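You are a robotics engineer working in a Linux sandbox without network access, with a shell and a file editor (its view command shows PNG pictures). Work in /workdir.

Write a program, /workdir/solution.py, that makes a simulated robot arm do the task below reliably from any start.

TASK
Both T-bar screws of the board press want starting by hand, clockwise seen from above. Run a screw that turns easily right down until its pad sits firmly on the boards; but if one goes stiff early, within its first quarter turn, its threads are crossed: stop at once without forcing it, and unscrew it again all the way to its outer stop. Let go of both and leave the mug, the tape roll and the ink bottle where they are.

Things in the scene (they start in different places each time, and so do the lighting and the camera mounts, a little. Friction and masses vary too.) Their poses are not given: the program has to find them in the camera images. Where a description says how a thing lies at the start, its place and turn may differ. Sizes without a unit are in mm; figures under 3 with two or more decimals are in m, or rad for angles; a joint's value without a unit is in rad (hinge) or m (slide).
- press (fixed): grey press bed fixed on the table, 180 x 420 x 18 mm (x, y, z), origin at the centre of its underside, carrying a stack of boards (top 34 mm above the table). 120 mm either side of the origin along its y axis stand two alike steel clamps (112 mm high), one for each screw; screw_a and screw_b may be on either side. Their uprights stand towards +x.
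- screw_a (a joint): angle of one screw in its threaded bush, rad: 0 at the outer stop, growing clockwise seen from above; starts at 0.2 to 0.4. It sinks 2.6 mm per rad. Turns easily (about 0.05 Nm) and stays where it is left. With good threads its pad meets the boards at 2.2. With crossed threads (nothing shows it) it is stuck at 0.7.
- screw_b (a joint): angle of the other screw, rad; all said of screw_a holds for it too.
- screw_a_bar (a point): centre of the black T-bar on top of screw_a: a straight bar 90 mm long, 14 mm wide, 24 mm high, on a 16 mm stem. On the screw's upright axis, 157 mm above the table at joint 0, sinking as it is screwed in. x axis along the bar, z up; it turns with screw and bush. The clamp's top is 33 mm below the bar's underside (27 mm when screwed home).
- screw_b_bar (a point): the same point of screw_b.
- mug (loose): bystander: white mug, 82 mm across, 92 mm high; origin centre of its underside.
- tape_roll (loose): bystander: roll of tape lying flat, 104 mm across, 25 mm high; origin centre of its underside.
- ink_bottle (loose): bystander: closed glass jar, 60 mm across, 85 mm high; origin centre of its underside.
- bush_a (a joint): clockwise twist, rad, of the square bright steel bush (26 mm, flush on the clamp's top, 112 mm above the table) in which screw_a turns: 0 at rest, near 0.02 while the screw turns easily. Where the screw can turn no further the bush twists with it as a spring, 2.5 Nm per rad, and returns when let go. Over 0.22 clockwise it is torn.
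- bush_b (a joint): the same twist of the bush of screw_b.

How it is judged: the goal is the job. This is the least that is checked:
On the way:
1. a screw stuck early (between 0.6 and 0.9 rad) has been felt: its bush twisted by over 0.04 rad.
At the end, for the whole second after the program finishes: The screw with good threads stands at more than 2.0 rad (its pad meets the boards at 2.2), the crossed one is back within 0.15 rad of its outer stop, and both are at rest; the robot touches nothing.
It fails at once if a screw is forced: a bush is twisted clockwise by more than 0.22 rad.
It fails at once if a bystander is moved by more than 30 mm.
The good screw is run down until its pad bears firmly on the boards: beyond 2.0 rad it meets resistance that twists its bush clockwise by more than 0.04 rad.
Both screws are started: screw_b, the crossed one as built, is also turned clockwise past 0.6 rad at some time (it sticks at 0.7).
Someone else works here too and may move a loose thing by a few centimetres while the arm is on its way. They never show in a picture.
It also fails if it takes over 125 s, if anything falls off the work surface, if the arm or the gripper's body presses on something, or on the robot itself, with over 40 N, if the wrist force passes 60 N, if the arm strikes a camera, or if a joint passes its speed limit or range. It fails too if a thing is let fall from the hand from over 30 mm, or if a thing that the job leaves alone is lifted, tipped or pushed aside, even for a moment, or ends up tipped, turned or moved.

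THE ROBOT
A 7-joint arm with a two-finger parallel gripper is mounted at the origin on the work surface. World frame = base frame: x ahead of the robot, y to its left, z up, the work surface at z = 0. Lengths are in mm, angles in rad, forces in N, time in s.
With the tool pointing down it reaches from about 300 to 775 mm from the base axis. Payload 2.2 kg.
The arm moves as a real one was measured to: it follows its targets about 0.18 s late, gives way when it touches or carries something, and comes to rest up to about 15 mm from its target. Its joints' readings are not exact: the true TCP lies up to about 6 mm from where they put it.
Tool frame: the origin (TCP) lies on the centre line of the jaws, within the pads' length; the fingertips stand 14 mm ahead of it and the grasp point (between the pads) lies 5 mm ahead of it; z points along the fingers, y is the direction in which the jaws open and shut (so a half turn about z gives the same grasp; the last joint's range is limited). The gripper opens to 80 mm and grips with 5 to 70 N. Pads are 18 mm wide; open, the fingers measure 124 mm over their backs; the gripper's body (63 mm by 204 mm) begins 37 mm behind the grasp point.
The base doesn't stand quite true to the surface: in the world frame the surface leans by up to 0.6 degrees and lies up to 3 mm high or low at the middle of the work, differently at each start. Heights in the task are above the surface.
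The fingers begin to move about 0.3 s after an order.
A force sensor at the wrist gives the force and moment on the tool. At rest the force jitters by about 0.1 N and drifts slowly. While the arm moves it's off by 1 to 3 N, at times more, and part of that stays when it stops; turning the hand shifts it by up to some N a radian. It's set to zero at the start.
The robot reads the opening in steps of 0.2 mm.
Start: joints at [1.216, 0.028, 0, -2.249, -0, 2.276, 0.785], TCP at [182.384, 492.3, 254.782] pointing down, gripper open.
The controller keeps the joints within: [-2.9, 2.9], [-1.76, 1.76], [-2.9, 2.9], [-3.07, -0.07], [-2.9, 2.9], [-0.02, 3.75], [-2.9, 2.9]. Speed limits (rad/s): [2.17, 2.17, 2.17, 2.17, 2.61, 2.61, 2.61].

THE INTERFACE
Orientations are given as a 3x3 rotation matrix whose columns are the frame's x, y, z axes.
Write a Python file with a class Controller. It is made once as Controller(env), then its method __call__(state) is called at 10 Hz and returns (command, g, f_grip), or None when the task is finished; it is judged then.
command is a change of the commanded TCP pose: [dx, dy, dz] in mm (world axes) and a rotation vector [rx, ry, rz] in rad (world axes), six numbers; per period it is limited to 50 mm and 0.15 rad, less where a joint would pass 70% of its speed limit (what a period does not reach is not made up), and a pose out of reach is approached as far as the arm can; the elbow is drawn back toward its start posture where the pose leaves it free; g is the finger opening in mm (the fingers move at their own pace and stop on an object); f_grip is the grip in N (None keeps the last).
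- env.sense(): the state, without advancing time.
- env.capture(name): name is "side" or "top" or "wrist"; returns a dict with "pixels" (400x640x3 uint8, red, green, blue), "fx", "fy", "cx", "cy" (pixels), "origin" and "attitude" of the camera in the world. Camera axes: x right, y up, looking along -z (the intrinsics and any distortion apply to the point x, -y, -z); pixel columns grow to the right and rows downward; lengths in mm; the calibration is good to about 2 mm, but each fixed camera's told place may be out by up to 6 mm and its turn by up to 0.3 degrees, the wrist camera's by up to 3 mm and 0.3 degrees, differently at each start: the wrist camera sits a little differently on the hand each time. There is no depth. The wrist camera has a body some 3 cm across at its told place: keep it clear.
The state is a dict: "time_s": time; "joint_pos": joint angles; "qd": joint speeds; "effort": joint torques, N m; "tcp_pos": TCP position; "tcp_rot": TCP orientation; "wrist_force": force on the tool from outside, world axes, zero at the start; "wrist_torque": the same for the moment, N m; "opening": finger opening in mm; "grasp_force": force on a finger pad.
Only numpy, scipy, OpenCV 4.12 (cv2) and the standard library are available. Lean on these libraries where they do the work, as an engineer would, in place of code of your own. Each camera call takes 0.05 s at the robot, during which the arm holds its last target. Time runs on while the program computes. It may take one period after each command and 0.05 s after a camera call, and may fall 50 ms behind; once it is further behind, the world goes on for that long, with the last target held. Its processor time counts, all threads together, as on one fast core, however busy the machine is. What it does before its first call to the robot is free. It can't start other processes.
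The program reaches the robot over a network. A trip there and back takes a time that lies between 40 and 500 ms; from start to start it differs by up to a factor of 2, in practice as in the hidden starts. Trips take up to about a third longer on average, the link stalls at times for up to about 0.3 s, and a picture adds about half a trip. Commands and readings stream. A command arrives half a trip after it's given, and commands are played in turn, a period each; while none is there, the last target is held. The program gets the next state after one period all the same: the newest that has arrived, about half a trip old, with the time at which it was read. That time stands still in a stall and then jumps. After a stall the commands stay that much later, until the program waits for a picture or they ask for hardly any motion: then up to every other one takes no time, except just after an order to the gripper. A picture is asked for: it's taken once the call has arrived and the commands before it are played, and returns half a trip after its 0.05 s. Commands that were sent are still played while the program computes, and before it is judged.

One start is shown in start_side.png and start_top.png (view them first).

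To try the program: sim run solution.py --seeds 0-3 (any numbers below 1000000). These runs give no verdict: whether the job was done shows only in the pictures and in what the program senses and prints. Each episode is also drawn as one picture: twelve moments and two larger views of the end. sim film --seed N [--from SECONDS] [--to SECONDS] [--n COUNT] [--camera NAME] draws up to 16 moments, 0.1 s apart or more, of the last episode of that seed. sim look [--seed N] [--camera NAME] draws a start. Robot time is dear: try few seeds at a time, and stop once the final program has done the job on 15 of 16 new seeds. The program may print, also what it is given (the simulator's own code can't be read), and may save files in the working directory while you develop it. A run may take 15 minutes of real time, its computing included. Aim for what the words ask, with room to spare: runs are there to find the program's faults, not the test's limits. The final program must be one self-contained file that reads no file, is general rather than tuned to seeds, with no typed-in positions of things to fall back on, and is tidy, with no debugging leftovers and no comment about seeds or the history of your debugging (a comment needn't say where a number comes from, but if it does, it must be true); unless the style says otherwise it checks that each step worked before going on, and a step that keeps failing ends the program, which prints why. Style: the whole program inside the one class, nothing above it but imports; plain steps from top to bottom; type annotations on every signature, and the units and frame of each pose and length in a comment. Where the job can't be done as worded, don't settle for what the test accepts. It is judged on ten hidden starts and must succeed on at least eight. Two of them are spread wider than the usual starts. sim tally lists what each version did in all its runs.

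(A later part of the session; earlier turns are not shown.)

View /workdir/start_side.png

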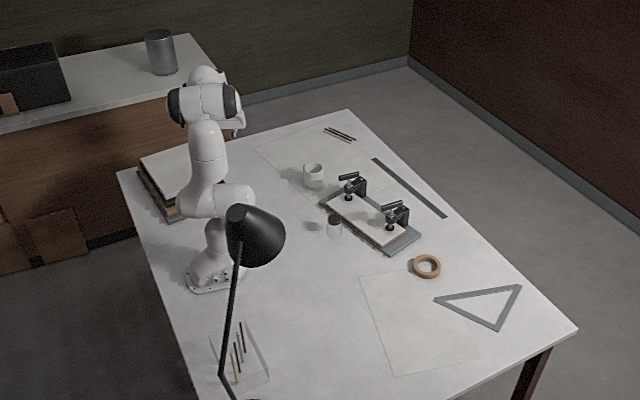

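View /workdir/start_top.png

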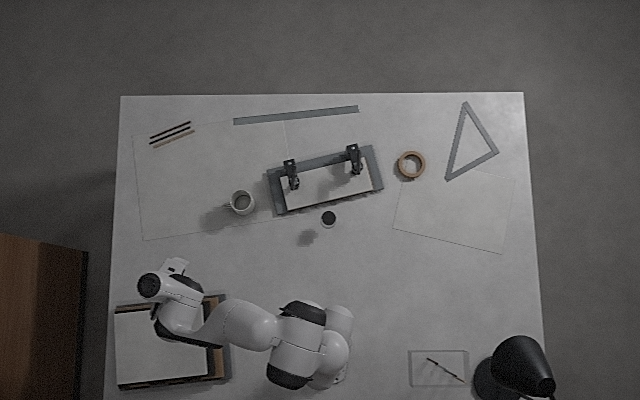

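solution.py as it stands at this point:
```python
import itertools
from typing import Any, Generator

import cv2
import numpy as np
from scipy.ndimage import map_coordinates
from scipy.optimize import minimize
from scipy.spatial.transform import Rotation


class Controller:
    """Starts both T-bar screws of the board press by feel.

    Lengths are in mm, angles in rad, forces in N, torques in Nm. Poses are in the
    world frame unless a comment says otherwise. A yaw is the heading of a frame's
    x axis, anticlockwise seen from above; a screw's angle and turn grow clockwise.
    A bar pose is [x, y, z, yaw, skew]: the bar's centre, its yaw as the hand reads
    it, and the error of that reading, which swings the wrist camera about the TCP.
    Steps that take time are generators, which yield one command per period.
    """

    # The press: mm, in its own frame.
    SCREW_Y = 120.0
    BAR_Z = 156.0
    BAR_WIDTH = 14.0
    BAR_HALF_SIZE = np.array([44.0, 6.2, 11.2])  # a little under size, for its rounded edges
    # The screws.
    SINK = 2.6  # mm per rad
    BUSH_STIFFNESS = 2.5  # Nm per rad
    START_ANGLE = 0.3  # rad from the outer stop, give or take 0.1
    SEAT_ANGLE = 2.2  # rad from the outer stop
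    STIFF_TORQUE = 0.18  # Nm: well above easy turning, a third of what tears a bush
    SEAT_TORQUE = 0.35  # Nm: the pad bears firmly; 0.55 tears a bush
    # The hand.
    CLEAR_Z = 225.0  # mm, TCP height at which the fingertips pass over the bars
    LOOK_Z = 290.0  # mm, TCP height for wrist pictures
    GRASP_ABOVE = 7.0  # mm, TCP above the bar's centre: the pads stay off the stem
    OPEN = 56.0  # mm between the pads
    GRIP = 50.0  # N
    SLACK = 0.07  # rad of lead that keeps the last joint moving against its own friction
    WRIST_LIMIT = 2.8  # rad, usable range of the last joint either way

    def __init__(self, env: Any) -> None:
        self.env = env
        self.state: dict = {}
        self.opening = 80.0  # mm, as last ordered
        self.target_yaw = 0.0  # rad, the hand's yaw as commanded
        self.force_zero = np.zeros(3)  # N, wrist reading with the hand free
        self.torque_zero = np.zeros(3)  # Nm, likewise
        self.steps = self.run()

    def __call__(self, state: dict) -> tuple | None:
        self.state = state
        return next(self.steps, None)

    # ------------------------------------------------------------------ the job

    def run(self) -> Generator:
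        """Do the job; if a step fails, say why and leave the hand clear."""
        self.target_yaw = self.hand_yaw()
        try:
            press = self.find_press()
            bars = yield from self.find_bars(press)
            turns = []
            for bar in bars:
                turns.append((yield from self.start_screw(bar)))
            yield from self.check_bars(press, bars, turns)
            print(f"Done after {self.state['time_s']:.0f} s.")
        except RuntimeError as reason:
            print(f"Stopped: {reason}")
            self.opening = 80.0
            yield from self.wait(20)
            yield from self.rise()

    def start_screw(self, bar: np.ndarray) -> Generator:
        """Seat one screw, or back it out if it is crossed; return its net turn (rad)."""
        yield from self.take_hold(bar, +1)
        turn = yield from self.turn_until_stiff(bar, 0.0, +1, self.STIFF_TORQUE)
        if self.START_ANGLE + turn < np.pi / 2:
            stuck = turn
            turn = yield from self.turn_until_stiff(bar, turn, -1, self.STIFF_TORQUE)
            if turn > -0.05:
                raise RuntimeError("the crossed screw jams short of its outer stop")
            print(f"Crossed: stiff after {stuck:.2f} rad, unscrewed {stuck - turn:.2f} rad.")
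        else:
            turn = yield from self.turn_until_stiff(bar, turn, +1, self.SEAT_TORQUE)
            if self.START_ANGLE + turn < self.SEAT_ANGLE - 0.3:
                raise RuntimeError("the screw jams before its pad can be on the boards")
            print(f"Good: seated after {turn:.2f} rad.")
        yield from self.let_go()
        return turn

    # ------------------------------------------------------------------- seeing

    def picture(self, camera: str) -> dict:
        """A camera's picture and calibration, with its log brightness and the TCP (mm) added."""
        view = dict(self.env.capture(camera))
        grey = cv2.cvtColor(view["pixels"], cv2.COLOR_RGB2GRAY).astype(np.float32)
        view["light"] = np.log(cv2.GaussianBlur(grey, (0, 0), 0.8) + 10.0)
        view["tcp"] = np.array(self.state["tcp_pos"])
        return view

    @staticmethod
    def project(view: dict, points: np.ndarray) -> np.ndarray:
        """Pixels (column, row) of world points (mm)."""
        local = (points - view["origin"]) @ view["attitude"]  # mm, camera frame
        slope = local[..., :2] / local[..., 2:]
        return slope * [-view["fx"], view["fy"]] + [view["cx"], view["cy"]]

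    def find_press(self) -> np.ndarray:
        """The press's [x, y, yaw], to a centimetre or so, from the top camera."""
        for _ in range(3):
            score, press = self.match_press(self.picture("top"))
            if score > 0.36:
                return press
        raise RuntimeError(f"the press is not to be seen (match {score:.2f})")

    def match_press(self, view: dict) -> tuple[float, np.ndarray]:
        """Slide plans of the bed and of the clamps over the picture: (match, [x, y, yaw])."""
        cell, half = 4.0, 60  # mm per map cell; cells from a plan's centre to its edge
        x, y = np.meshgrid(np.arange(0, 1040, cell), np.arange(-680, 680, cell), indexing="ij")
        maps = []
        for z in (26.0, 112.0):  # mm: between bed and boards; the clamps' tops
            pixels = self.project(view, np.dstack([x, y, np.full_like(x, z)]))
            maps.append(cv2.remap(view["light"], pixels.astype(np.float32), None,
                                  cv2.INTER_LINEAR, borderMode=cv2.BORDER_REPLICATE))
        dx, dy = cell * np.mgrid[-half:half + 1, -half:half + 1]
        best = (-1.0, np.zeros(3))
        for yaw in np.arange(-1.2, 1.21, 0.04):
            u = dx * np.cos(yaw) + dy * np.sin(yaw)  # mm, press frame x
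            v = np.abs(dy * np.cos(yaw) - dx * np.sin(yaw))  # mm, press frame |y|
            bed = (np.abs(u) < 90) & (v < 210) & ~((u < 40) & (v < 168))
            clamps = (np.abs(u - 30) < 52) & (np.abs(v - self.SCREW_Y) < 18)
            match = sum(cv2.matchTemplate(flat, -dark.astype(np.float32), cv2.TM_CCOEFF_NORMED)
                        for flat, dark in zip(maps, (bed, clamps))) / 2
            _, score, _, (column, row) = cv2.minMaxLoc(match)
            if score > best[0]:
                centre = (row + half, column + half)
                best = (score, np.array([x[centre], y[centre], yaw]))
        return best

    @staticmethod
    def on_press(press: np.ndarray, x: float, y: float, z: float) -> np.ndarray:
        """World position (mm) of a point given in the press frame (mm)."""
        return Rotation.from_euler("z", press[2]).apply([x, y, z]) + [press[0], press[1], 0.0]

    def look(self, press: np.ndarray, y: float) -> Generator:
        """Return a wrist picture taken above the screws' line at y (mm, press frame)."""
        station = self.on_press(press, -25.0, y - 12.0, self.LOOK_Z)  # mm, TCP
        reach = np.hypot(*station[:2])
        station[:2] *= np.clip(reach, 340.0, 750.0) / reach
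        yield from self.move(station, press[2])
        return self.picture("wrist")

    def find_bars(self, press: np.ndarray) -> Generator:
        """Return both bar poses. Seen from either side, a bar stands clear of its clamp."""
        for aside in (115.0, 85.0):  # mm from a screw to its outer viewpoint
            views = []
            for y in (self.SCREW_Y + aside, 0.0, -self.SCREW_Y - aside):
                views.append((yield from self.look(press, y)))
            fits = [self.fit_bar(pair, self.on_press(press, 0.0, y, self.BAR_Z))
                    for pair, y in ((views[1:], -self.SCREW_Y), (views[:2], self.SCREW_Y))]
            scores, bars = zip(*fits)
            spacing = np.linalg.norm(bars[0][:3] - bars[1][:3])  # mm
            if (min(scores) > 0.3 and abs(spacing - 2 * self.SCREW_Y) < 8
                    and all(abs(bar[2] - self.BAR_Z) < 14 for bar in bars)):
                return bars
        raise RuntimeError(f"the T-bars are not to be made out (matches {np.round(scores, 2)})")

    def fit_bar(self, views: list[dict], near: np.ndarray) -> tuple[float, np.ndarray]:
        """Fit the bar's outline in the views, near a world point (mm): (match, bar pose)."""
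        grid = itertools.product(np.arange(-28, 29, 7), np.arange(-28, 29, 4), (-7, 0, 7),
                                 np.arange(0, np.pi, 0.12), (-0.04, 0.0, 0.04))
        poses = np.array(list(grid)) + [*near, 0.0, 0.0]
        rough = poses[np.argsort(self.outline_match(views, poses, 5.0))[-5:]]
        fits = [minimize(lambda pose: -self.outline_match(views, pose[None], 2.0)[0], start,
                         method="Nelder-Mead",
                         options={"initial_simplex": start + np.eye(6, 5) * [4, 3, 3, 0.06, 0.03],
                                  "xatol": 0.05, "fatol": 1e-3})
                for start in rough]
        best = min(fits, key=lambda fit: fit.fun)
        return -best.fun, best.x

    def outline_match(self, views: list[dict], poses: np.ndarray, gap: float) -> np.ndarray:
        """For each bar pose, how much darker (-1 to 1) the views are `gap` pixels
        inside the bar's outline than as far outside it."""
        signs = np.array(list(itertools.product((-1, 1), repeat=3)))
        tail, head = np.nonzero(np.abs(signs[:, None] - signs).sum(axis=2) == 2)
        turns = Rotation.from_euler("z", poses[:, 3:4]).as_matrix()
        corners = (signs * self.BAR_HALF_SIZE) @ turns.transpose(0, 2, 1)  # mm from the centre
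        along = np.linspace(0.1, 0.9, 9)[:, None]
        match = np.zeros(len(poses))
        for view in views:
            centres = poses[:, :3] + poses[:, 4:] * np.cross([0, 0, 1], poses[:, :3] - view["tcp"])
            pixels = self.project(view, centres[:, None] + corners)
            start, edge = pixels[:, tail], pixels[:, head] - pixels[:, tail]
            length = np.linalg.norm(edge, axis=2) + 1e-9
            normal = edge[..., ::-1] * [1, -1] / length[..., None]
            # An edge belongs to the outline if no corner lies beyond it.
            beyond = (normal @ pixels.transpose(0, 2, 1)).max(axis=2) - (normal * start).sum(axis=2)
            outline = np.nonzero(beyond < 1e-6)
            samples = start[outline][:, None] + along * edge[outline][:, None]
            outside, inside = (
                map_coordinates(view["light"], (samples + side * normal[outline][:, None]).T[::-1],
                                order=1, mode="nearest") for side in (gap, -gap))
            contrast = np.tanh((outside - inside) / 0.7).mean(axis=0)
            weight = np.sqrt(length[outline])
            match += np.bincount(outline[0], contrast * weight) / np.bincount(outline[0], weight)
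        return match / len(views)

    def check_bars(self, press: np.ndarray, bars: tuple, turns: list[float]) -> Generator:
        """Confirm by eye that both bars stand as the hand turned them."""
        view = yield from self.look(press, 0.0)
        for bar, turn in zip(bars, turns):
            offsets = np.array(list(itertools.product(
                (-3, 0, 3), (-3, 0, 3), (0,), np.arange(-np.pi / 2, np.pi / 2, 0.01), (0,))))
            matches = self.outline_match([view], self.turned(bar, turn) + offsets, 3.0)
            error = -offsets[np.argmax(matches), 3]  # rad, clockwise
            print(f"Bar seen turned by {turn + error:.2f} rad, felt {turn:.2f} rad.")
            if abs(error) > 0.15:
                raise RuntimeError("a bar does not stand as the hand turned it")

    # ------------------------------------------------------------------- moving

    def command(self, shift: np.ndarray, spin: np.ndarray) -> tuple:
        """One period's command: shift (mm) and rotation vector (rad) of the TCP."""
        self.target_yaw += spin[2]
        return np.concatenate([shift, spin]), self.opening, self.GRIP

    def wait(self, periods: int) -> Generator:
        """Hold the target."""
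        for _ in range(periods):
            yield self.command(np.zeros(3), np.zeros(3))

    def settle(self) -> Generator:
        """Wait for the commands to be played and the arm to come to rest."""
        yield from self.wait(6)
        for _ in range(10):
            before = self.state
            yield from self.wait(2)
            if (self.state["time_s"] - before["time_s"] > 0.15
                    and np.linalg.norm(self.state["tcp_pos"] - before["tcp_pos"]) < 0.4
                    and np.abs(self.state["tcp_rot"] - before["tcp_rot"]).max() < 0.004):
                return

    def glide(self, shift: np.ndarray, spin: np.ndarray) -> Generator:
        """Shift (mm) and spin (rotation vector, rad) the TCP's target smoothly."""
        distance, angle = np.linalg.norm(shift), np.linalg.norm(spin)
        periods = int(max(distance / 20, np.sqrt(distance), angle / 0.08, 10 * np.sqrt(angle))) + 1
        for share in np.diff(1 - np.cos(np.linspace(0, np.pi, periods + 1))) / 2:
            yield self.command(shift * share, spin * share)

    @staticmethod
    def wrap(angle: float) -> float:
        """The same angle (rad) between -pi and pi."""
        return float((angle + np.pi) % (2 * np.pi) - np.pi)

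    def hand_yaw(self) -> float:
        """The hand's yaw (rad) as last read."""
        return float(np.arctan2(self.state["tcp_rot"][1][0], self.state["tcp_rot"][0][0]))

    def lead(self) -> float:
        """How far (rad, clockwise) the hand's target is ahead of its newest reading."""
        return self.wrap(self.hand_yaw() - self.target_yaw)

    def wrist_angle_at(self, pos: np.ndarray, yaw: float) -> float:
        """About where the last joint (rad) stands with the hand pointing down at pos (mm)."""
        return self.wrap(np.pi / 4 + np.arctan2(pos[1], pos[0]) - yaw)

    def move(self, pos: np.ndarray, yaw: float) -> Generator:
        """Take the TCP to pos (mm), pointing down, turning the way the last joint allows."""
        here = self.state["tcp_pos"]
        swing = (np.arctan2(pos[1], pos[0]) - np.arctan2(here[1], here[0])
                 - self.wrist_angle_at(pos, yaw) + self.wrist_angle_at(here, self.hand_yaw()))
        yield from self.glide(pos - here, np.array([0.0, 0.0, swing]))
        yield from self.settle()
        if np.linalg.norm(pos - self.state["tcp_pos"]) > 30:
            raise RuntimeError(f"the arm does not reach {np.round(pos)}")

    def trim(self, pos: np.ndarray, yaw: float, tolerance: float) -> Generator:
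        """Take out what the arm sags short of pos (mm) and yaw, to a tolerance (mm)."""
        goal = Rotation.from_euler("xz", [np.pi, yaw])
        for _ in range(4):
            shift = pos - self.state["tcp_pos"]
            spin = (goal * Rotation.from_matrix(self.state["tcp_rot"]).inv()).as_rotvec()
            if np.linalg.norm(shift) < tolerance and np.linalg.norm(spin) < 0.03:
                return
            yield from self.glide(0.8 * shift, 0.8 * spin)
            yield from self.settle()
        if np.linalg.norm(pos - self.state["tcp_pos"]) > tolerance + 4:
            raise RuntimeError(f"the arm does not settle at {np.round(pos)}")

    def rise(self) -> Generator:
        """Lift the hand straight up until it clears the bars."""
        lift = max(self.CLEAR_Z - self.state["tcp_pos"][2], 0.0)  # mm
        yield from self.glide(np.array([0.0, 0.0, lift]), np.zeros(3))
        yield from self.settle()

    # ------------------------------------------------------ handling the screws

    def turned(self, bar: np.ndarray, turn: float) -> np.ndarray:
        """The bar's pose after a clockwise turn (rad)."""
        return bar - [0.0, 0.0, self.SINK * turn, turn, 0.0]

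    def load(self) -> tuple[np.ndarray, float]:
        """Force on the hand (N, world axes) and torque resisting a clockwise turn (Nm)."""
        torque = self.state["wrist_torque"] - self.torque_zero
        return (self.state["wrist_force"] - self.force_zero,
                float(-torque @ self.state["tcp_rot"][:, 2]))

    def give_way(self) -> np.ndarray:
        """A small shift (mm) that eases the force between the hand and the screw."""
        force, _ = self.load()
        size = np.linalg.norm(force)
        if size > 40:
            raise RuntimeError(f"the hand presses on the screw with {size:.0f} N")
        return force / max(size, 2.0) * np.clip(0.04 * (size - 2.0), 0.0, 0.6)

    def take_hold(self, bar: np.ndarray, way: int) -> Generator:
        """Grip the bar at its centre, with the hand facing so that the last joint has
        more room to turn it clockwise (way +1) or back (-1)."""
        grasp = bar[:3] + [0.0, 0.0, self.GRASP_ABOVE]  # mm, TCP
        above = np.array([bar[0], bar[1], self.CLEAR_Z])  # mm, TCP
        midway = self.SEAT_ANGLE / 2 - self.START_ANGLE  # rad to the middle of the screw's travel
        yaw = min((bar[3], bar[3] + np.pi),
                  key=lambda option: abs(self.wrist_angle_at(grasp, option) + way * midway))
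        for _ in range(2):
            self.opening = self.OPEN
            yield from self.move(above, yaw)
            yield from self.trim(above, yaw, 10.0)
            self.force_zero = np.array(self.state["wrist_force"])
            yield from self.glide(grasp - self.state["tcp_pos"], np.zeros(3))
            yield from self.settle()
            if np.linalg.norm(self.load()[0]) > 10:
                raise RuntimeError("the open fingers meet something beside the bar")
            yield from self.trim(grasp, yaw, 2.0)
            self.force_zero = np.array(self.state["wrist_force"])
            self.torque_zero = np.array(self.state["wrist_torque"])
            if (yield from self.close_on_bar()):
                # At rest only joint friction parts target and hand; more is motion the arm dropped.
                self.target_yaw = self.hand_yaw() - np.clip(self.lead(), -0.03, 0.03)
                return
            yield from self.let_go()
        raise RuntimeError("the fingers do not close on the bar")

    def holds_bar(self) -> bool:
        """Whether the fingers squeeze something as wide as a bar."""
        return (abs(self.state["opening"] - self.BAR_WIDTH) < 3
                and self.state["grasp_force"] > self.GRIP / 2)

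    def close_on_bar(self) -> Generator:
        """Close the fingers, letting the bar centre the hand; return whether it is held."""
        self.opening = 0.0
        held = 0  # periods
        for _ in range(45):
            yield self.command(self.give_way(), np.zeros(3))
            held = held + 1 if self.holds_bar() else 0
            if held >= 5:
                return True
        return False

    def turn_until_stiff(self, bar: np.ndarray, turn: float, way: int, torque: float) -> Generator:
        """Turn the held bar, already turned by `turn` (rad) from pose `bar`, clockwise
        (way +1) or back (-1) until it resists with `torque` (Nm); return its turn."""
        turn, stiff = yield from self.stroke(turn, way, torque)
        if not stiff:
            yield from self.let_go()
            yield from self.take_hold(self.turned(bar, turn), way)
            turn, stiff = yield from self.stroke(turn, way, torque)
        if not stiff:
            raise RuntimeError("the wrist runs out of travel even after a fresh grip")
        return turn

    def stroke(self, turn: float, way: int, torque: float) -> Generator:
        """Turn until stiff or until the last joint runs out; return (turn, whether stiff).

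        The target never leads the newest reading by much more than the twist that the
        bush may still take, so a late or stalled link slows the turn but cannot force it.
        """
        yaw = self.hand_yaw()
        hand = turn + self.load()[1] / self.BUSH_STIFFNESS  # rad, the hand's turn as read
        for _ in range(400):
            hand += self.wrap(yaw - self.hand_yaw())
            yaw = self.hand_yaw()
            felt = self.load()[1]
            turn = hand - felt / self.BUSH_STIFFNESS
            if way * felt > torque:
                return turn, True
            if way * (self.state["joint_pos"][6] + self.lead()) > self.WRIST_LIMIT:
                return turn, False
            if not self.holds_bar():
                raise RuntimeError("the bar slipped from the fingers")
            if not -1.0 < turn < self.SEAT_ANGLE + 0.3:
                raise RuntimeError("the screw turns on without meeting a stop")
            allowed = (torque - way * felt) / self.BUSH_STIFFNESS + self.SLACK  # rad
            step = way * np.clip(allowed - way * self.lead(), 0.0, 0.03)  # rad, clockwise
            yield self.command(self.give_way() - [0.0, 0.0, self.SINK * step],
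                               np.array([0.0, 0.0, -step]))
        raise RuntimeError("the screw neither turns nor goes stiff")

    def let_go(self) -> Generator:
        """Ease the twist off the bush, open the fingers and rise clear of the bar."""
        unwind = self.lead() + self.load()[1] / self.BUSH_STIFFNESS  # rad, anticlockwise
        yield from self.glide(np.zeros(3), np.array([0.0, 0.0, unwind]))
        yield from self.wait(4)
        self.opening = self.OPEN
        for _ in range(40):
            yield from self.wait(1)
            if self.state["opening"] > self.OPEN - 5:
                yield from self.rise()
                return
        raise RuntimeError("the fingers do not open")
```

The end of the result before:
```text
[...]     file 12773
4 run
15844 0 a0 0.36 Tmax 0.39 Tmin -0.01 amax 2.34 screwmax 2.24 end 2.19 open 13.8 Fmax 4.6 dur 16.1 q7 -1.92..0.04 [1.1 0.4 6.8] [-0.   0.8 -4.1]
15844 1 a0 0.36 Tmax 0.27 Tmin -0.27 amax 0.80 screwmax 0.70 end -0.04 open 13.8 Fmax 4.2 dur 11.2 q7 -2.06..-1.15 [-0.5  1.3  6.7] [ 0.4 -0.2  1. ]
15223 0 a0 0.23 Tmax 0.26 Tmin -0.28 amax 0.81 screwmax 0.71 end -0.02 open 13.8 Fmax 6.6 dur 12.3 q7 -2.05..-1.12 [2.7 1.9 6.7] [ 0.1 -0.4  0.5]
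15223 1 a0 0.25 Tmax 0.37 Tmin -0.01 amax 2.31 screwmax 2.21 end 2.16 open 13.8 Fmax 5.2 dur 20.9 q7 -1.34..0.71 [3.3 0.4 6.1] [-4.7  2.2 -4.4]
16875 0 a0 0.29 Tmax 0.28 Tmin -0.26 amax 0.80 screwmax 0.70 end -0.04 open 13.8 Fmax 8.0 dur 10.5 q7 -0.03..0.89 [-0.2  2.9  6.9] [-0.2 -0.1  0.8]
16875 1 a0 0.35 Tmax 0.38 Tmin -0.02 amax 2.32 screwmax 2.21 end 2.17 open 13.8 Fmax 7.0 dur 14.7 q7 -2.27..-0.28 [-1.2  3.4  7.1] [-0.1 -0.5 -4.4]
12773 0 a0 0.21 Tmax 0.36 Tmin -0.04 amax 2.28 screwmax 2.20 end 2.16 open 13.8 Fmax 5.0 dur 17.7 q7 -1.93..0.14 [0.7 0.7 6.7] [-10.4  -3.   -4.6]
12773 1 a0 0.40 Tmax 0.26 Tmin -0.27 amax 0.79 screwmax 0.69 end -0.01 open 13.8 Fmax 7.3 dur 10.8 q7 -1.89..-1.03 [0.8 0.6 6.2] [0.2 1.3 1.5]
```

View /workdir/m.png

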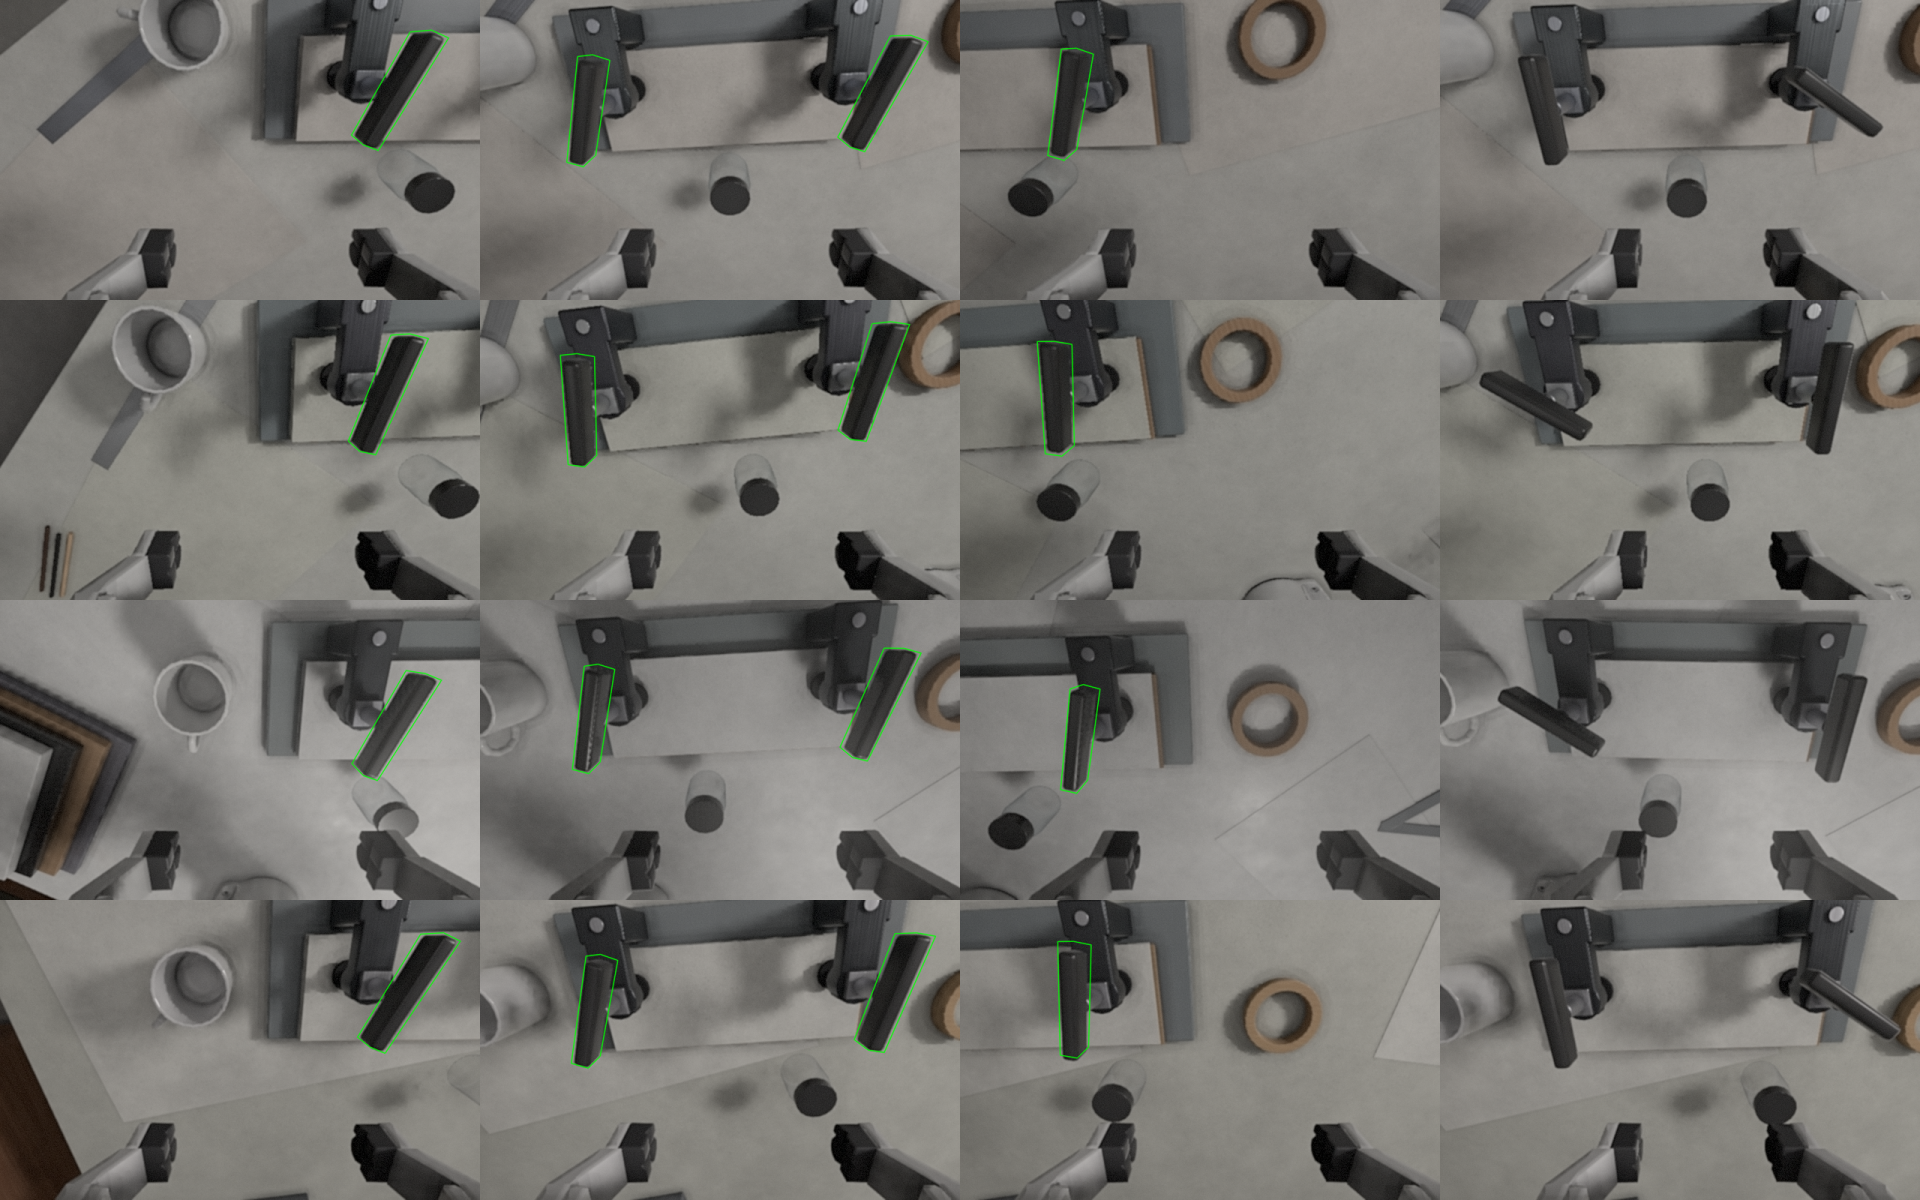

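```bash
cd /workdir; python3 - <<'E'
s=open('solution.py').read()
def rep(a,b):
    global s
    assert s.count(a)==1,a
    s=s.replace(a,b)
rep('''        self.steps = self.run()
''','''        self.peak_twist = 0.0  # rad, most clockwise twist felt on the present screw's bush
        self.steps = self.run()
''')
rep('''        self.state = state
''','''        self.state = state
        if self.holds_bar():
            self.peak_twist = max(self.peak_twist, self.load()[1] / self.BUSH_STIFFNESS)
''')
rep('''        yield from self.take_hold(bar, +1)
''','''        self.peak_twist = 0.0
        yield from self.take_hold(bar, +1)
''')
rep('''        yield from self.let_go()
        return turn

''','''        yield from self.let_go()
        print(f"Its bush was twisted by at most {self.peak_twist:.3f} rad.")
        return turn

''')
rep('''        view = yield from self.look(press, 0.0)
        for bar, turn in zip(bars, turns):
            offsets = np.array(list(itertools.product(
                (-3, 0, 3), (-3, 0, 3), (0,), np.arange(-np.pi / 2, np.pi / 2, 0.01), (0,))))
''','''        view = yield from self.look(press, 0.0)
        offsets = np.array(list(itertools.product(
            (-3, 0, 3), (-3, 0, 3), (0,), np.arange(-np.pi / 2, np.pi / 2, 0.01), (0,))))
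        span = bars[1][:2] - bars[0][:2]  # mm, along the press's y axis
        press_yaw = np.arctan2(-span[0], span[1])
        for bar, turn in zip(bars, turns):
''')
rep('''            print(f"Bar seen turned by {turn + error:.2f} rad, felt {turn:.2f} rad.")
''','''            angle = self.wrap(2 * (press_yaw - bar[3] + bar[4])) / 2 + turn + error
            print(f"Bar seen {angle:.2f} rad clockwise of its clamp, {error:+.2f} from where felt.")
''')
open('solution.py','w').write(s)
E
cat solution.py; awk 'length>100' solution.py; sim run solution.py --seeds 101-104
```

```text
import itertools
from typing import Any, Generator

import cv2
import numpy as np
from scipy.ndimage import map_coordinates
from scipy.optimize import minimize
from scipy.spatial.transform import Rotation


class Controller:
    """Starts both T-bar screws of the board press by feel.

    Lengths are in mm, angles in rad, forces in N, torques in Nm. Poses are in the
    world frame unless a comment says otherwise. A yaw is the heading of a frame's
    x axis, anticlockwise seen from above; a screw's angle and turn grow clockwise.
    A bar pose is [x, y, z, yaw, skew]: the bar's centre, its yaw as the hand reads
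    it, and the error of that reading, which swings the wrist camera about the TCP.
    Steps that take time are generators, which yield one command per period.
    """

    # The press: mm, in its own frame.
    SCREW_Y = 120.0
    BAR_Z = 156.0
    BAR_WIDTH = 14.0
    BAR_HALF_SIZE = np.array([44.0, 6.2, 11.2])  # a little under size, for its rounded edges
    # The screws.
    SINK = 2.6  # mm per rad
    BUSH_STIFFNESS = 2.5  # Nm per rad
    START_ANGLE = 0.3  # rad from the outer stop, give or take 0.1
    SEAT_ANGLE = 2.2  # rad from the outer stop
    STIFF_TORQUE = 0.18  # Nm: well above easy turning, a third of what tears a bush
    SEAT_TORQUE = 0.35  # Nm: the pad bears firmly; 0.55 tears a bush
    # The hand.
    CLEAR_Z = 225.0  # mm, TCP height at which the fingertips pass over the bars
    LOOK_Z = 290.0  # mm, TCP height for wrist pictures
    GRASP_ABOVE = 7.0  # mm, TCP above the bar's centre: the pads stay off the stem
    OPEN = 56.0  # mm between the pads
    GRIP = 50.0  # N
    SLACK = 0.07  # rad of lead that keeps the last joint moving against its own friction
    WRIST_LIMIT = 2.8  # rad, usable range of the last joint either way

    def __init__(self, env: Any) -> None:
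        self.env = env
        self.state: dict = {}
        self.opening = 80.0  # mm, as last ordered
        self.target_yaw = 0.0  # rad, the hand's yaw as commanded
        self.force_zero = np.zeros(3)  # N, wrist reading with the hand free
        self.torque_zero = np.zeros(3)  # Nm, likewise
        self.peak_twist = 0.0  # rad, most clockwise twist felt on the present screw's bush
        self.steps = self.run()

    def __call__(self, state: dict) -> tuple | None:
        self.state = state
        if self.holds_bar():
            self.peak_twist = max(self.peak_twist, self.load()[1] / self.BUSH_STIFFNESS)
        return next(self.steps, None)

    # ------------------------------------------------------------------ the job

    def run(self) -> Generator:
        """Do the job; if a step fails, say why and leave the hand clear."""
        self.target_yaw = self.hand_yaw()
        try:
            press = self.find_press()
            bars = yield from self.find_bars(press)
            turns = []
            for bar in bars:
                turns.append((yield from self.start_screw(bar)))
            yield from self.check_bars(press, bars, turns)
            print(f"Done after {self.state['time_s']:.0f} s.")
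        except RuntimeError as reason:
            print(f"Stopped: {reason}")
            self.opening = 80.0
            yield from self.wait(20)
            yield from self.rise()

    def start_screw(self, bar: np.ndarray) -> Generator:
        """Seat one screw, or back it out if it is crossed; return its net turn (rad)."""
        self.peak_twist = 0.0
        yield from self.take_hold(bar, +1)
        turn = yield from self.turn_until_stiff(bar, 0.0, +1, self.STIFF_TORQUE)
        if self.START_ANGLE + turn < np.pi / 2:
            stuck = turn
            turn = yield from self.turn_until_stiff(bar, turn, -1, self.STIFF_TORQUE)
            if turn > -0.05:
                raise RuntimeError("the crossed screw jams short of its outer stop")
            print(f"Crossed: stiff after {stuck:.2f} rad, unscrewed {stuck - turn:.2f} rad.")
        else:
            turn = yield from self.turn_until_stiff(bar, turn, +1, self.SEAT_TORQUE)
            if self.START_ANGLE + turn < self.SEAT_ANGLE - 0.3:
                raise RuntimeError("the screw jams before its pad can be on the boards")
            print(f"Good: seated after {turn:.2f} rad.")
        yield from self.let_go()
        print(f"Its bush was twisted by at most {self.peak_twist:.3f} rad.")
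        return turn

    # ------------------------------------------------------------------- seeing

    def picture(self, camera: str) -> dict:
        """A camera's picture and calibration, with its log brightness and the TCP (mm) added."""
        view = dict(self.env.capture(camera))
        grey = cv2.cvtColor(view["pixels"], cv2.COLOR_RGB2GRAY).astype(np.float32)
        view["light"] = np.log(cv2.GaussianBlur(grey, (0, 0), 0.8) + 10.0)
        view["tcp"] = np.array(self.state["tcp_pos"])
        return view

    @staticmethod
    def project(view: dict, points: np.ndarray) -> np.ndarray:
        """Pixels (column, row) of world points (mm)."""
        local = (points - view["origin"]) @ view["attitude"]  # mm, camera frame
        slope = local[..., :2] / local[..., 2:]
        return slope * [-view["fx"], view["fy"]] + [view["cx"], view["cy"]]

    def find_press(self) -> np.ndarray:
        """The press's [x, y, yaw], to a centimetre or so, from the top camera."""
        for _ in range(3):
            score, press = self.match_press(self.picture("top"))
            if score > 0.36:
                return press
        raise RuntimeError(f"the press is not to be seen (match {score:.2f})")

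    def match_press(self, view: dict) -> tuple[float, np.ndarray]:
        """Slide plans of the bed and of the clamps over the picture: (match, [x, y, yaw])."""
        cell, half = 4.0, 60  # mm per map cell; cells from a plan's centre to its edge
        x, y = np.meshgrid(np.arange(0, 1040, cell), np.arange(-680, 680, cell), indexing="ij")
        maps = []
        for z in (26.0, 112.0):  # mm: between bed and boards; the clamps' tops
            pixels = self.project(view, np.dstack([x, y, np.full_like(x, z)]))
            maps.append(cv2.remap(view["light"], pixels.astype(np.float32), None,
                                  cv2.INTER_LINEAR, borderMode=cv2.BORDER_REPLICATE))
        dx, dy = cell * np.mgrid[-half:half + 1, -half:half + 1]
        best = (-1.0, np.zeros(3))
        for yaw in np.arange(-1.2, 1.21, 0.04):
            u = dx * np.cos(yaw) + dy * np.sin(yaw)  # mm, press frame x
            v = np.abs(dy * np.cos(yaw) - dx * np.sin(yaw))  # mm, press frame |y|
            bed = (np.abs(u) < 90) & (v < 210) & ~((u < 40) & (v < 168))
            clamps = (np.abs(u - 30) < 52) & (np.abs(v - self.SCREW_Y) < 18)
            match = sum(cv2.matchTemplate(flat, -dark.astype(np.float32), cv2.TM_CCOEFF_NORMED)
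                        for flat, dark in zip(maps, (bed, clamps))) / 2
            _, score, _, (column, row) = cv2.minMaxLoc(match)
            if score > best[0]:
                centre = (row + half, column + half)
                best = (score, np.array([x[centre], y[centre], yaw]))
        return best

    @staticmethod
    def on_press(press: np.ndarray, x: float, y: float, z: float) -> np.ndarray:
        """World position (mm) of a point given in the press frame (mm)."""
        return Rotation.from_euler("z", press[2]).apply([x, y, z]) + [press[0], press[1], 0.0]

    def look(self, press: np.ndarray, y: float) -> Generator:
        """Return a wrist picture taken above the screws' line at y (mm, press frame)."""
        station = self.on_press(press, -25.0, y - 12.0, self.LOOK_Z)  # mm, TCP
        reach = np.hypot(*station[:2])
        station[:2] *= np.clip(reach, 340.0, 750.0) / reach
        yield from self.move(station, press[2])
        return self.picture("wrist")

    def find_bars(self, press: np.ndarray) -> Generator:
        """Return both bar poses. Seen from either side, a bar stands clear of its clamp."""
        for aside in (115.0, 85.0):  # mm from a screw to its outer viewpoint
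            views = []
            for y in (self.SCREW_Y + aside, 0.0, -self.SCREW_Y - aside):
                views.append((yield from self.look(press, y)))
            fits = [self.fit_bar(pair, self.on_press(press, 0.0, y, self.BAR_Z))
                    for pair, y in ((views[1:], -self.SCREW_Y), (views[:2], self.SCREW_Y))]
            scores, bars = zip(*fits)
            spacing = np.linalg.norm(bars[0][:3] - bars[1][:3])  # mm
            if (min(scores) > 0.3 and abs(spacing - 2 * self.SCREW_Y) < 8
                    and all(abs(bar[2] - self.BAR_Z) < 14 for bar in bars)):
                return bars
        raise RuntimeError(f"the T-bars are not to be made out (matches {np.round(scores, 2)})")

    def fit_bar(self, views: list[dict], near: np.ndarray) -> tuple[float, np.ndarray]:
        """Fit the bar's outline in the views, near a world point (mm): (match, bar pose)."""
        grid = itertools.product(np.arange(-28, 29, 7), np.arange(-28, 29, 4), (-7, 0, 7),
                                 np.arange(0, np.pi, 0.12), (-0.04, 0.0, 0.04))
        poses = np.array(list(grid)) + [*near, 0.0, 0.0]
        rough = poses[np.argsort(self.outline_match(views, poses, 5.0))[-5:]]
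        fits = [minimize(lambda pose: -self.outline_match(views, pose[None], 2.0)[0], start,
                         method="Nelder-Mead",
                         options={"initial_simplex": start + np.eye(6, 5) * [4, 3, 3, 0.06, 0.03],
                                  "xatol": 0.05, "fatol": 1e-3})
                for start in rough]
        best = min(fits, key=lambda fit: fit.fun)
        return -best.fun, best.x

    def outline_match(self, views: list[dict], poses: np.ndarray, gap: float) -> np.ndarray:
        """For each bar pose, how much darker (-1 to 1) the views are `gap` pixels
        inside the bar's outline than as far outside it."""
        signs = np.array(list(itertools.product((-1, 1), repeat=3)))
        tail, head = np.nonzero(np.abs(signs[:, None] - signs).sum(axis=2) == 2)
        turns = Rotation.from_euler("z", poses[:, 3:4]).as_matrix()
        corners = (signs * self.BAR_HALF_SIZE) @ turns.transpose(0, 2, 1)  # mm from the centre
        along = np.linspace(0.1, 0.9, 9)[:, None]
        match = np.zeros(len(poses))
        for view in views:
            centres = poses[:, :3] + poses[:, 4:] * np.cross([0, 0, 1], poses[:, :3] - view["tcp"])
            pixels = self.project(view, centres[:, None] + corners)
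            start, edge = pixels[:, tail], pixels[:, head] - pixels[:, tail]
            length = np.linalg.norm(edge, axis=2) + 1e-9
            normal = edge[..., ::-1] * [1, -1] / length[..., None]
            # An edge belongs to the outline if no corner lies beyond it.
            beyond = (normal @ pixels.transpose(0, 2, 1)).max(axis=2) - (normal * start).sum(axis=2)
            outline = np.nonzero(beyond < 1e-6)
            samples = start[outline][:, None] + along * edge[outline][:, None]
            outside, inside = (
                map_coordinates(view["light"], (samples + side * normal[outline][:, None]).T[::-1],
                                order=1, mode="nearest") for side in (gap, -gap))
            contrast = np.tanh((outside - inside) / 0.7).mean(axis=0)
            weight = np.sqrt(length[outline])
            match += np.bincount(outline[0], contrast * weight) / np.bincount(outline[0], weight)
        return match / len(views)

    def check_bars(self, press: np.ndarray, bars: tuple, turns: list[float]) -> Generator:
        """Confirm by eye that both bars stand as the hand turned them."""
        view = yield from self.look(press, 0.0)
        offsets = np.array(list(itertools.product(
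            (-3, 0, 3), (-3, 0, 3), (0,), np.arange(-np.pi / 2, np.pi / 2, 0.01), (0,))))
        span = bars[1][:2] - bars[0][:2]  # mm, along the press's y axis
        press_yaw = np.arctan2(-span[0], span[1])
        for bar, turn in zip(bars, turns):
            matches = self.outline_match([view], self.turned(bar, turn) + offsets, 3.0)
            error = -offsets[np.argmax(matches), 3]  # rad, clockwise
            angle = self.wrap(2 * (press_yaw - bar[3] + bar[4])) / 2 + turn + error
            print(f"Bar seen {angle:.2f} rad clockwise of its clamp, {error:+.2f} from where felt.")
            if abs(error) > 0.15:
                raise RuntimeError("a bar does not stand as the hand turned it")

    # ------------------------------------------------------------------- moving

    def command(self, shift: np.ndarray, spin: np.ndarray) -> tuple:
        """One period's command: shift (mm) and rotation vector (rad) of the TCP."""
        self.target_yaw += spin[2]
        return np.concatenate([shift, spin]), self.opening, self.GRIP

    def wait(self, periods: int) -> Generator:
        """Hold the target."""
        for _ in range(periods):
            yield self.command(np.zeros(3), np.zeros(3))

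    def settle(self) -> Generator:
        """Wait for the commands to be played and the arm to come to rest."""
        yield from self.wait(6)
        for _ in range(10):
            before = self.state
            yield from self.wait(2)
            if (self.state["time_s"] - before["time_s"] > 0.15
                    and np.linalg.norm(self.state["tcp_pos"] - before["tcp_pos"]) < 0.4
                    and np.abs(self.state["tcp_rot"] - before["tcp_rot"]).max() < 0.004):
                return

    def glide(self, shift: np.ndarray, spin: np.ndarray) -> Generator:
        """Shift (mm) and spin (rotation vector, rad) the TCP's target smoothly."""
        distance, angle = np.linalg.norm(shift), np.linalg.norm(spin)
        periods = int(max(distance / 20, np.sqrt(distance), angle / 0.08, 10 * np.sqrt(angle))) + 1
        for share in np.diff(1 - np.cos(np.linspace(0, np.pi, periods + 1))) / 2:
            yield self.command(shift * share, spin * share)

    @staticmethod
    def wrap(angle: float) -> float:
        """The same angle (rad) between -pi and pi."""
        return float((angle + np.pi) % (2 * np.pi) - np.pi)

    def hand_yaw(self) -> float:
        """The hand's yaw (rad) as last read."""
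        return float(np.arctan2(self.state["tcp_rot"][1][0], self.state["tcp_rot"][0][0]))

    def lead(self) -> float:
        """How far (rad, clockwise) the hand's target is ahead of its newest reading."""
        return self.wrap(self.hand_yaw() - self.target_yaw)

    def wrist_angle_at(self, pos: np.ndarray, yaw: float) -> float:
        """About where the last joint (rad) stands with the hand pointing down at pos (mm)."""
        return self.wrap(np.pi / 4 + np.arctan2(pos[1], pos[0]) - yaw)

    def move(self, pos: np.ndarray, yaw: float) -> Generator:
        """Take the TCP to pos (mm), pointing down, turning the way the last joint allows."""
        here = self.state["tcp_pos"]
        swing = (np.arctan2(pos[1], pos[0]) - np.arctan2(here[1], here[0])
                 - self.wrist_angle_at(pos, yaw) + self.wrist_angle_at(here, self.hand_yaw()))
        yield from self.glide(pos - here, np.array([0.0, 0.0, swing]))
        yield from self.settle()
        if np.linalg.norm(pos - self.state["tcp_pos"]) > 30:
            raise RuntimeError(f"the arm does not reach {np.round(pos)}")

    def trim(self, pos: np.ndarray, yaw: float, tolerance: float) -> Generator:
        """Take out what the arm sags short of pos (mm) and yaw, to a tolerance (mm)."""
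        goal = Rotation.from_euler("xz", [np.pi, yaw])
        for _ in range(4):
            shift = pos - self.state["tcp_pos"]
            spin = (goal * Rotation.from_matrix(self.state["tcp_rot"]).inv()).as_rotvec()
            if np.linalg.norm(shift) < tolerance and np.linalg.norm(spin) < 0.03:
                return
            yield from self.glide(0.8 * shift, 0.8 * spin)
            yield from self.settle()
        if np.linalg.norm(pos - self.state["tcp_pos"]) > tolerance + 4:
            raise RuntimeError(f"the arm does not settle at {np.round(pos)}")

    def rise(self) -> Generator:
        """Lift the hand straight up until it clears the bars."""
        lift = max(self.CLEAR_Z - self.state["tcp_pos"][2], 0.0)  # mm
        yield from self.glide(np.array([0.0, 0.0, lift]), np.zeros(3))
        yield from self.settle()

    # ------------------------------------------------------ handling the screws

    def turned(self, bar: np.ndarray, turn: float) -> np.ndarray:
        """The bar's pose after a clockwise turn (rad)."""
        return bar - [0.0, 0.0, self.SINK * turn, turn, 0.0]

    def load(self) -> tuple[np.ndarray, float]:
        """Force on the hand (N, world axes) and torque resisting a clockwise turn (Nm)."""
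        torque = self.state["wrist_torque"] - self.torque_zero
        return (self.state["wrist_force"] - self.force_zero,
                float(-torque @ self.state["tcp_rot"][:, 2]))

    def give_way(self) -> np.ndarray:
        """A small shift (mm) that eases the force between the hand and the screw."""
        force, _ = self.load()
        size = np.linalg.norm(force)
        if size > 40:
            raise RuntimeError(f"the hand presses on the screw with {size:.0f} N")
        return force / max(size, 2.0) * np.clip(0.04 * (size - 2.0), 0.0, 0.6)

    def take_hold(self, bar: np.ndarray, way: int) -> Generator:
        """Grip the bar at its centre, with the hand facing so that the last joint has
        more room to turn it clockwise (way +1) or back (-1)."""
        grasp = bar[:3] + [0.0, 0.0, self.GRASP_ABOVE]  # mm, TCP
        above = np.array([bar[0], bar[1], self.CLEAR_Z])  # mm, TCP
        midway = self.SEAT_ANGLE / 2 - self.START_ANGLE  # rad to the middle of the screw's travel
        yaw = min((bar[3], bar[3] + np.pi),
                  key=lambda option: abs(self.wrist_angle_at(grasp, option) + way * midway))
        for _ in range(2):
            self.opening = self.OPEN
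            yield from self.move(above, yaw)
            yield from self.trim(above, yaw, 10.0)
            self.force_zero = np.array(self.state["wrist_force"])
            yield from self.glide(grasp - self.state["tcp_pos"], np.zeros(3))
            yield from self.settle()
            if np.linalg.norm(self.load()[0]) > 10:
                raise RuntimeError("the open fingers meet something beside the bar")
            yield from self.trim(grasp, yaw, 2.0)
            self.force_zero = np.array(self.state["wrist_force"])
            self.torque_zero = np.array(self.state["wrist_torque"])
            if (yield from self.close_on_bar()):
                # At rest only joint friction parts target and hand; more is motion the arm dropped.
                self.target_yaw = self.hand_yaw() - np.clip(self.lead(), -0.03, 0.03)
                return
            yield from self.let_go()
        raise RuntimeError("the fingers do not close on the bar")

    def holds_bar(self) -> bool:
        """Whether the fingers squeeze something as wide as a bar."""
        return (abs(self.state["opening"] - self.BAR_WIDTH) < 3
                and self.state["grasp_force"] > self.GRIP / 2)

    def close_on_bar(self) -> Generator:
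        """Close the fingers, letting the bar centre the hand; return whether it is held."""
        self.opening = 0.0
        held = 0  # periods
        for _ in range(45):
            yield self.command(self.give_way(), np.zeros(3))
            held = held + 1 if self.holds_bar() else 0
            if held >= 5:
                return True
        return False

    def turn_until_stiff(self, bar: np.ndarray, turn: float, way: int, torque: float) -> Generator:
        """Turn the held bar, already turned by `turn` (rad) from pose `bar`, clockwise
        (way +1) or back (-1) until it resists with `torque` (Nm); return its turn."""
        turn, stiff = yield from self.stroke(turn, way, torque)
        if not stiff:
            yield from self.let_go()
            yield from self.take_hold(self.turned(bar, turn), way)
            turn, stiff = yield from self.stroke(turn, way, torque)
        if not stiff:
            raise RuntimeError("the wrist runs out of travel even after a fresh grip")
        return turn

    def stroke(self, turn: float, way: int, torque: float) -> Generator:
        """Turn until stiff or until the last joint runs out; return (turn, whether stiff).

        The target never leads the newest reading by much more than the twist that the
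        bush may still take, so a late or stalled link slows the turn but cannot force it.
        """
        yaw = self.hand_yaw()
        hand = turn + self.load()[1] / self.BUSH_STIFFNESS  # rad, the hand's turn as read
        for _ in range(400):
            hand += self.wrap(yaw - self.hand_yaw())
            yaw = self.hand_yaw()
            felt = self.load()[1]
            turn = hand - felt / self.BUSH_STIFFNESS
            if way * felt > torque:
                return turn, True
            if way * (self.state["joint_pos"][6] + self.lead()) > self.WRIST_LIMIT:
                return turn, False
            if not self.holds_bar():
                raise RuntimeError("the bar slipped from the fingers")
            if not -1.0 < turn < self.SEAT_ANGLE + 0.3:
                raise RuntimeError("the screw turns on without meeting a stop")
            allowed = (torque - way * felt) / self.BUSH_STIFFNESS + self.SLACK  # rad
            step = way * np.clip(allowed - way * self.lead(), 0.0, 0.03)  # rad, clockwise
            yield self.command(self.give_way() - [0.0, 0.0, self.SINK * step],
                               np.array([0.0, 0.0, -step]))
        raise RuntimeError("the screw neither turns nor goes stiff")

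    def let_go(self) -> Generator:
        """Ease the twist off the bush, open the fingers and rise clear of the bar."""
        unwind = self.lead() + self.load()[1] / self.BUSH_STIFFNESS  # rad, anticlockwise
        yield from self.glide(np.zeros(3), np.array([0.0, 0.0, unwind]))
        yield from self.wait(4)
        self.opening = self.OPEN
        for _ in range(40):
            yield from self.wait(1)
            if self.state["opening"] > self.OPEN - 5:
                yield from self.rise()
                return
        raise RuntimeError("the fingers do not open")
seed 101: ran (73.02 s, 2.09 s of it while the program computed)
  peaks (forces smoothed over 0.04 s; joint_speed as a share of its limit): {'wrist_N': 4.76, 'joint_speed': 0.44}
  printed:
    Good: seated after 1.91 rad.
    Its bush was twisted by at most 0.149 rad.
    Crossed: stiff after 0.33 rad, unscrewed 0.71 rad.
    Its bush was twisted by at most 0.102 rad.
    Bar seen 2.13 rad clockwise of its clamp, +0.00 from where felt.
    Bar seen 0.01 rad clockwise of its clamp, +0.01 from where felt.
    Done after 71 s.
seed 102: ran (69.03 s, 2.27 s of it while the program computed)
  peaks (forces smoothed over 0.04 s; joint_speed as a share of its limit): {'wrist_N': 6.89, 'joint_speed': 0.44}
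  printed:
    Good: seated after 1.84 rad.
    Its bush was twisted by at most 0.149 rad.
    Crossed: stiff after 0.31 rad, unscrewed 0.71 rad.
    Its bush was twisted by at most 0.107 rad.
    Bar seen 2.16 rad clockwise of its clamp, +0.00 from where felt.
    Bar seen 0.02 rad clockwise of its clamp, +0.03 from where felt.
    Done after 67 s.
seed 103: ran (66.26 s, 2.15 s of it while the program computed)
  peaks (forces smoothed over 0.04 s; joint_speed as a share of its limit): {'wrist_N': 8.5, 'joint_speed': 0.41}
  printed:
    Crossed: stiff after 0.45 rad, unscrewed 0.71 rad.
    Its bush was twisted by at most 0.110 rad.
    Good: seated after 1.77 rad.
    Its bush was twisted by at most 0.149 rad.
    Bar seen -0.01 rad clockwise of its clamp, -0.01 from where felt.
    Bar seen 2.17 rad clockwise of its clamp, +0.01 from where felt.
    Done after 64 s.
seed 104: ran (62.53 s, 2.04 s of it while the program computed)
  peaks (forces smoothed over 0.04 s; joint_speed as a share of its limit): {'wrist_N': 6.53, 'joint_speed': 0.43}
  printed:
    Crossed: stiff after 0.46 rad, unscrewed 0.71 rad.
    Its bush was twisted by at most 0.105 rad.
    Good: seated after 1.80 rad.
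    Its bush was twisted by at most 0.153 rad.
    Bar seen -0.00 rad clockwise of its clamp, +0.00 from where felt.
    Bar seen 2.13 rad clockwise of its clamp, -0.03 from where felt.
    Done after 61 s.
seed 101 drawn, picture: /workdir/pics/film_15_101.png
seed 102 drawn, picture: /workdir/pics/film_15_102.png
seed 103 drawn, picture: /workdir/pics/film_15_103.png
seed 104 drawn, picture: /workdir/pics/film_15_104.png
4 run
```

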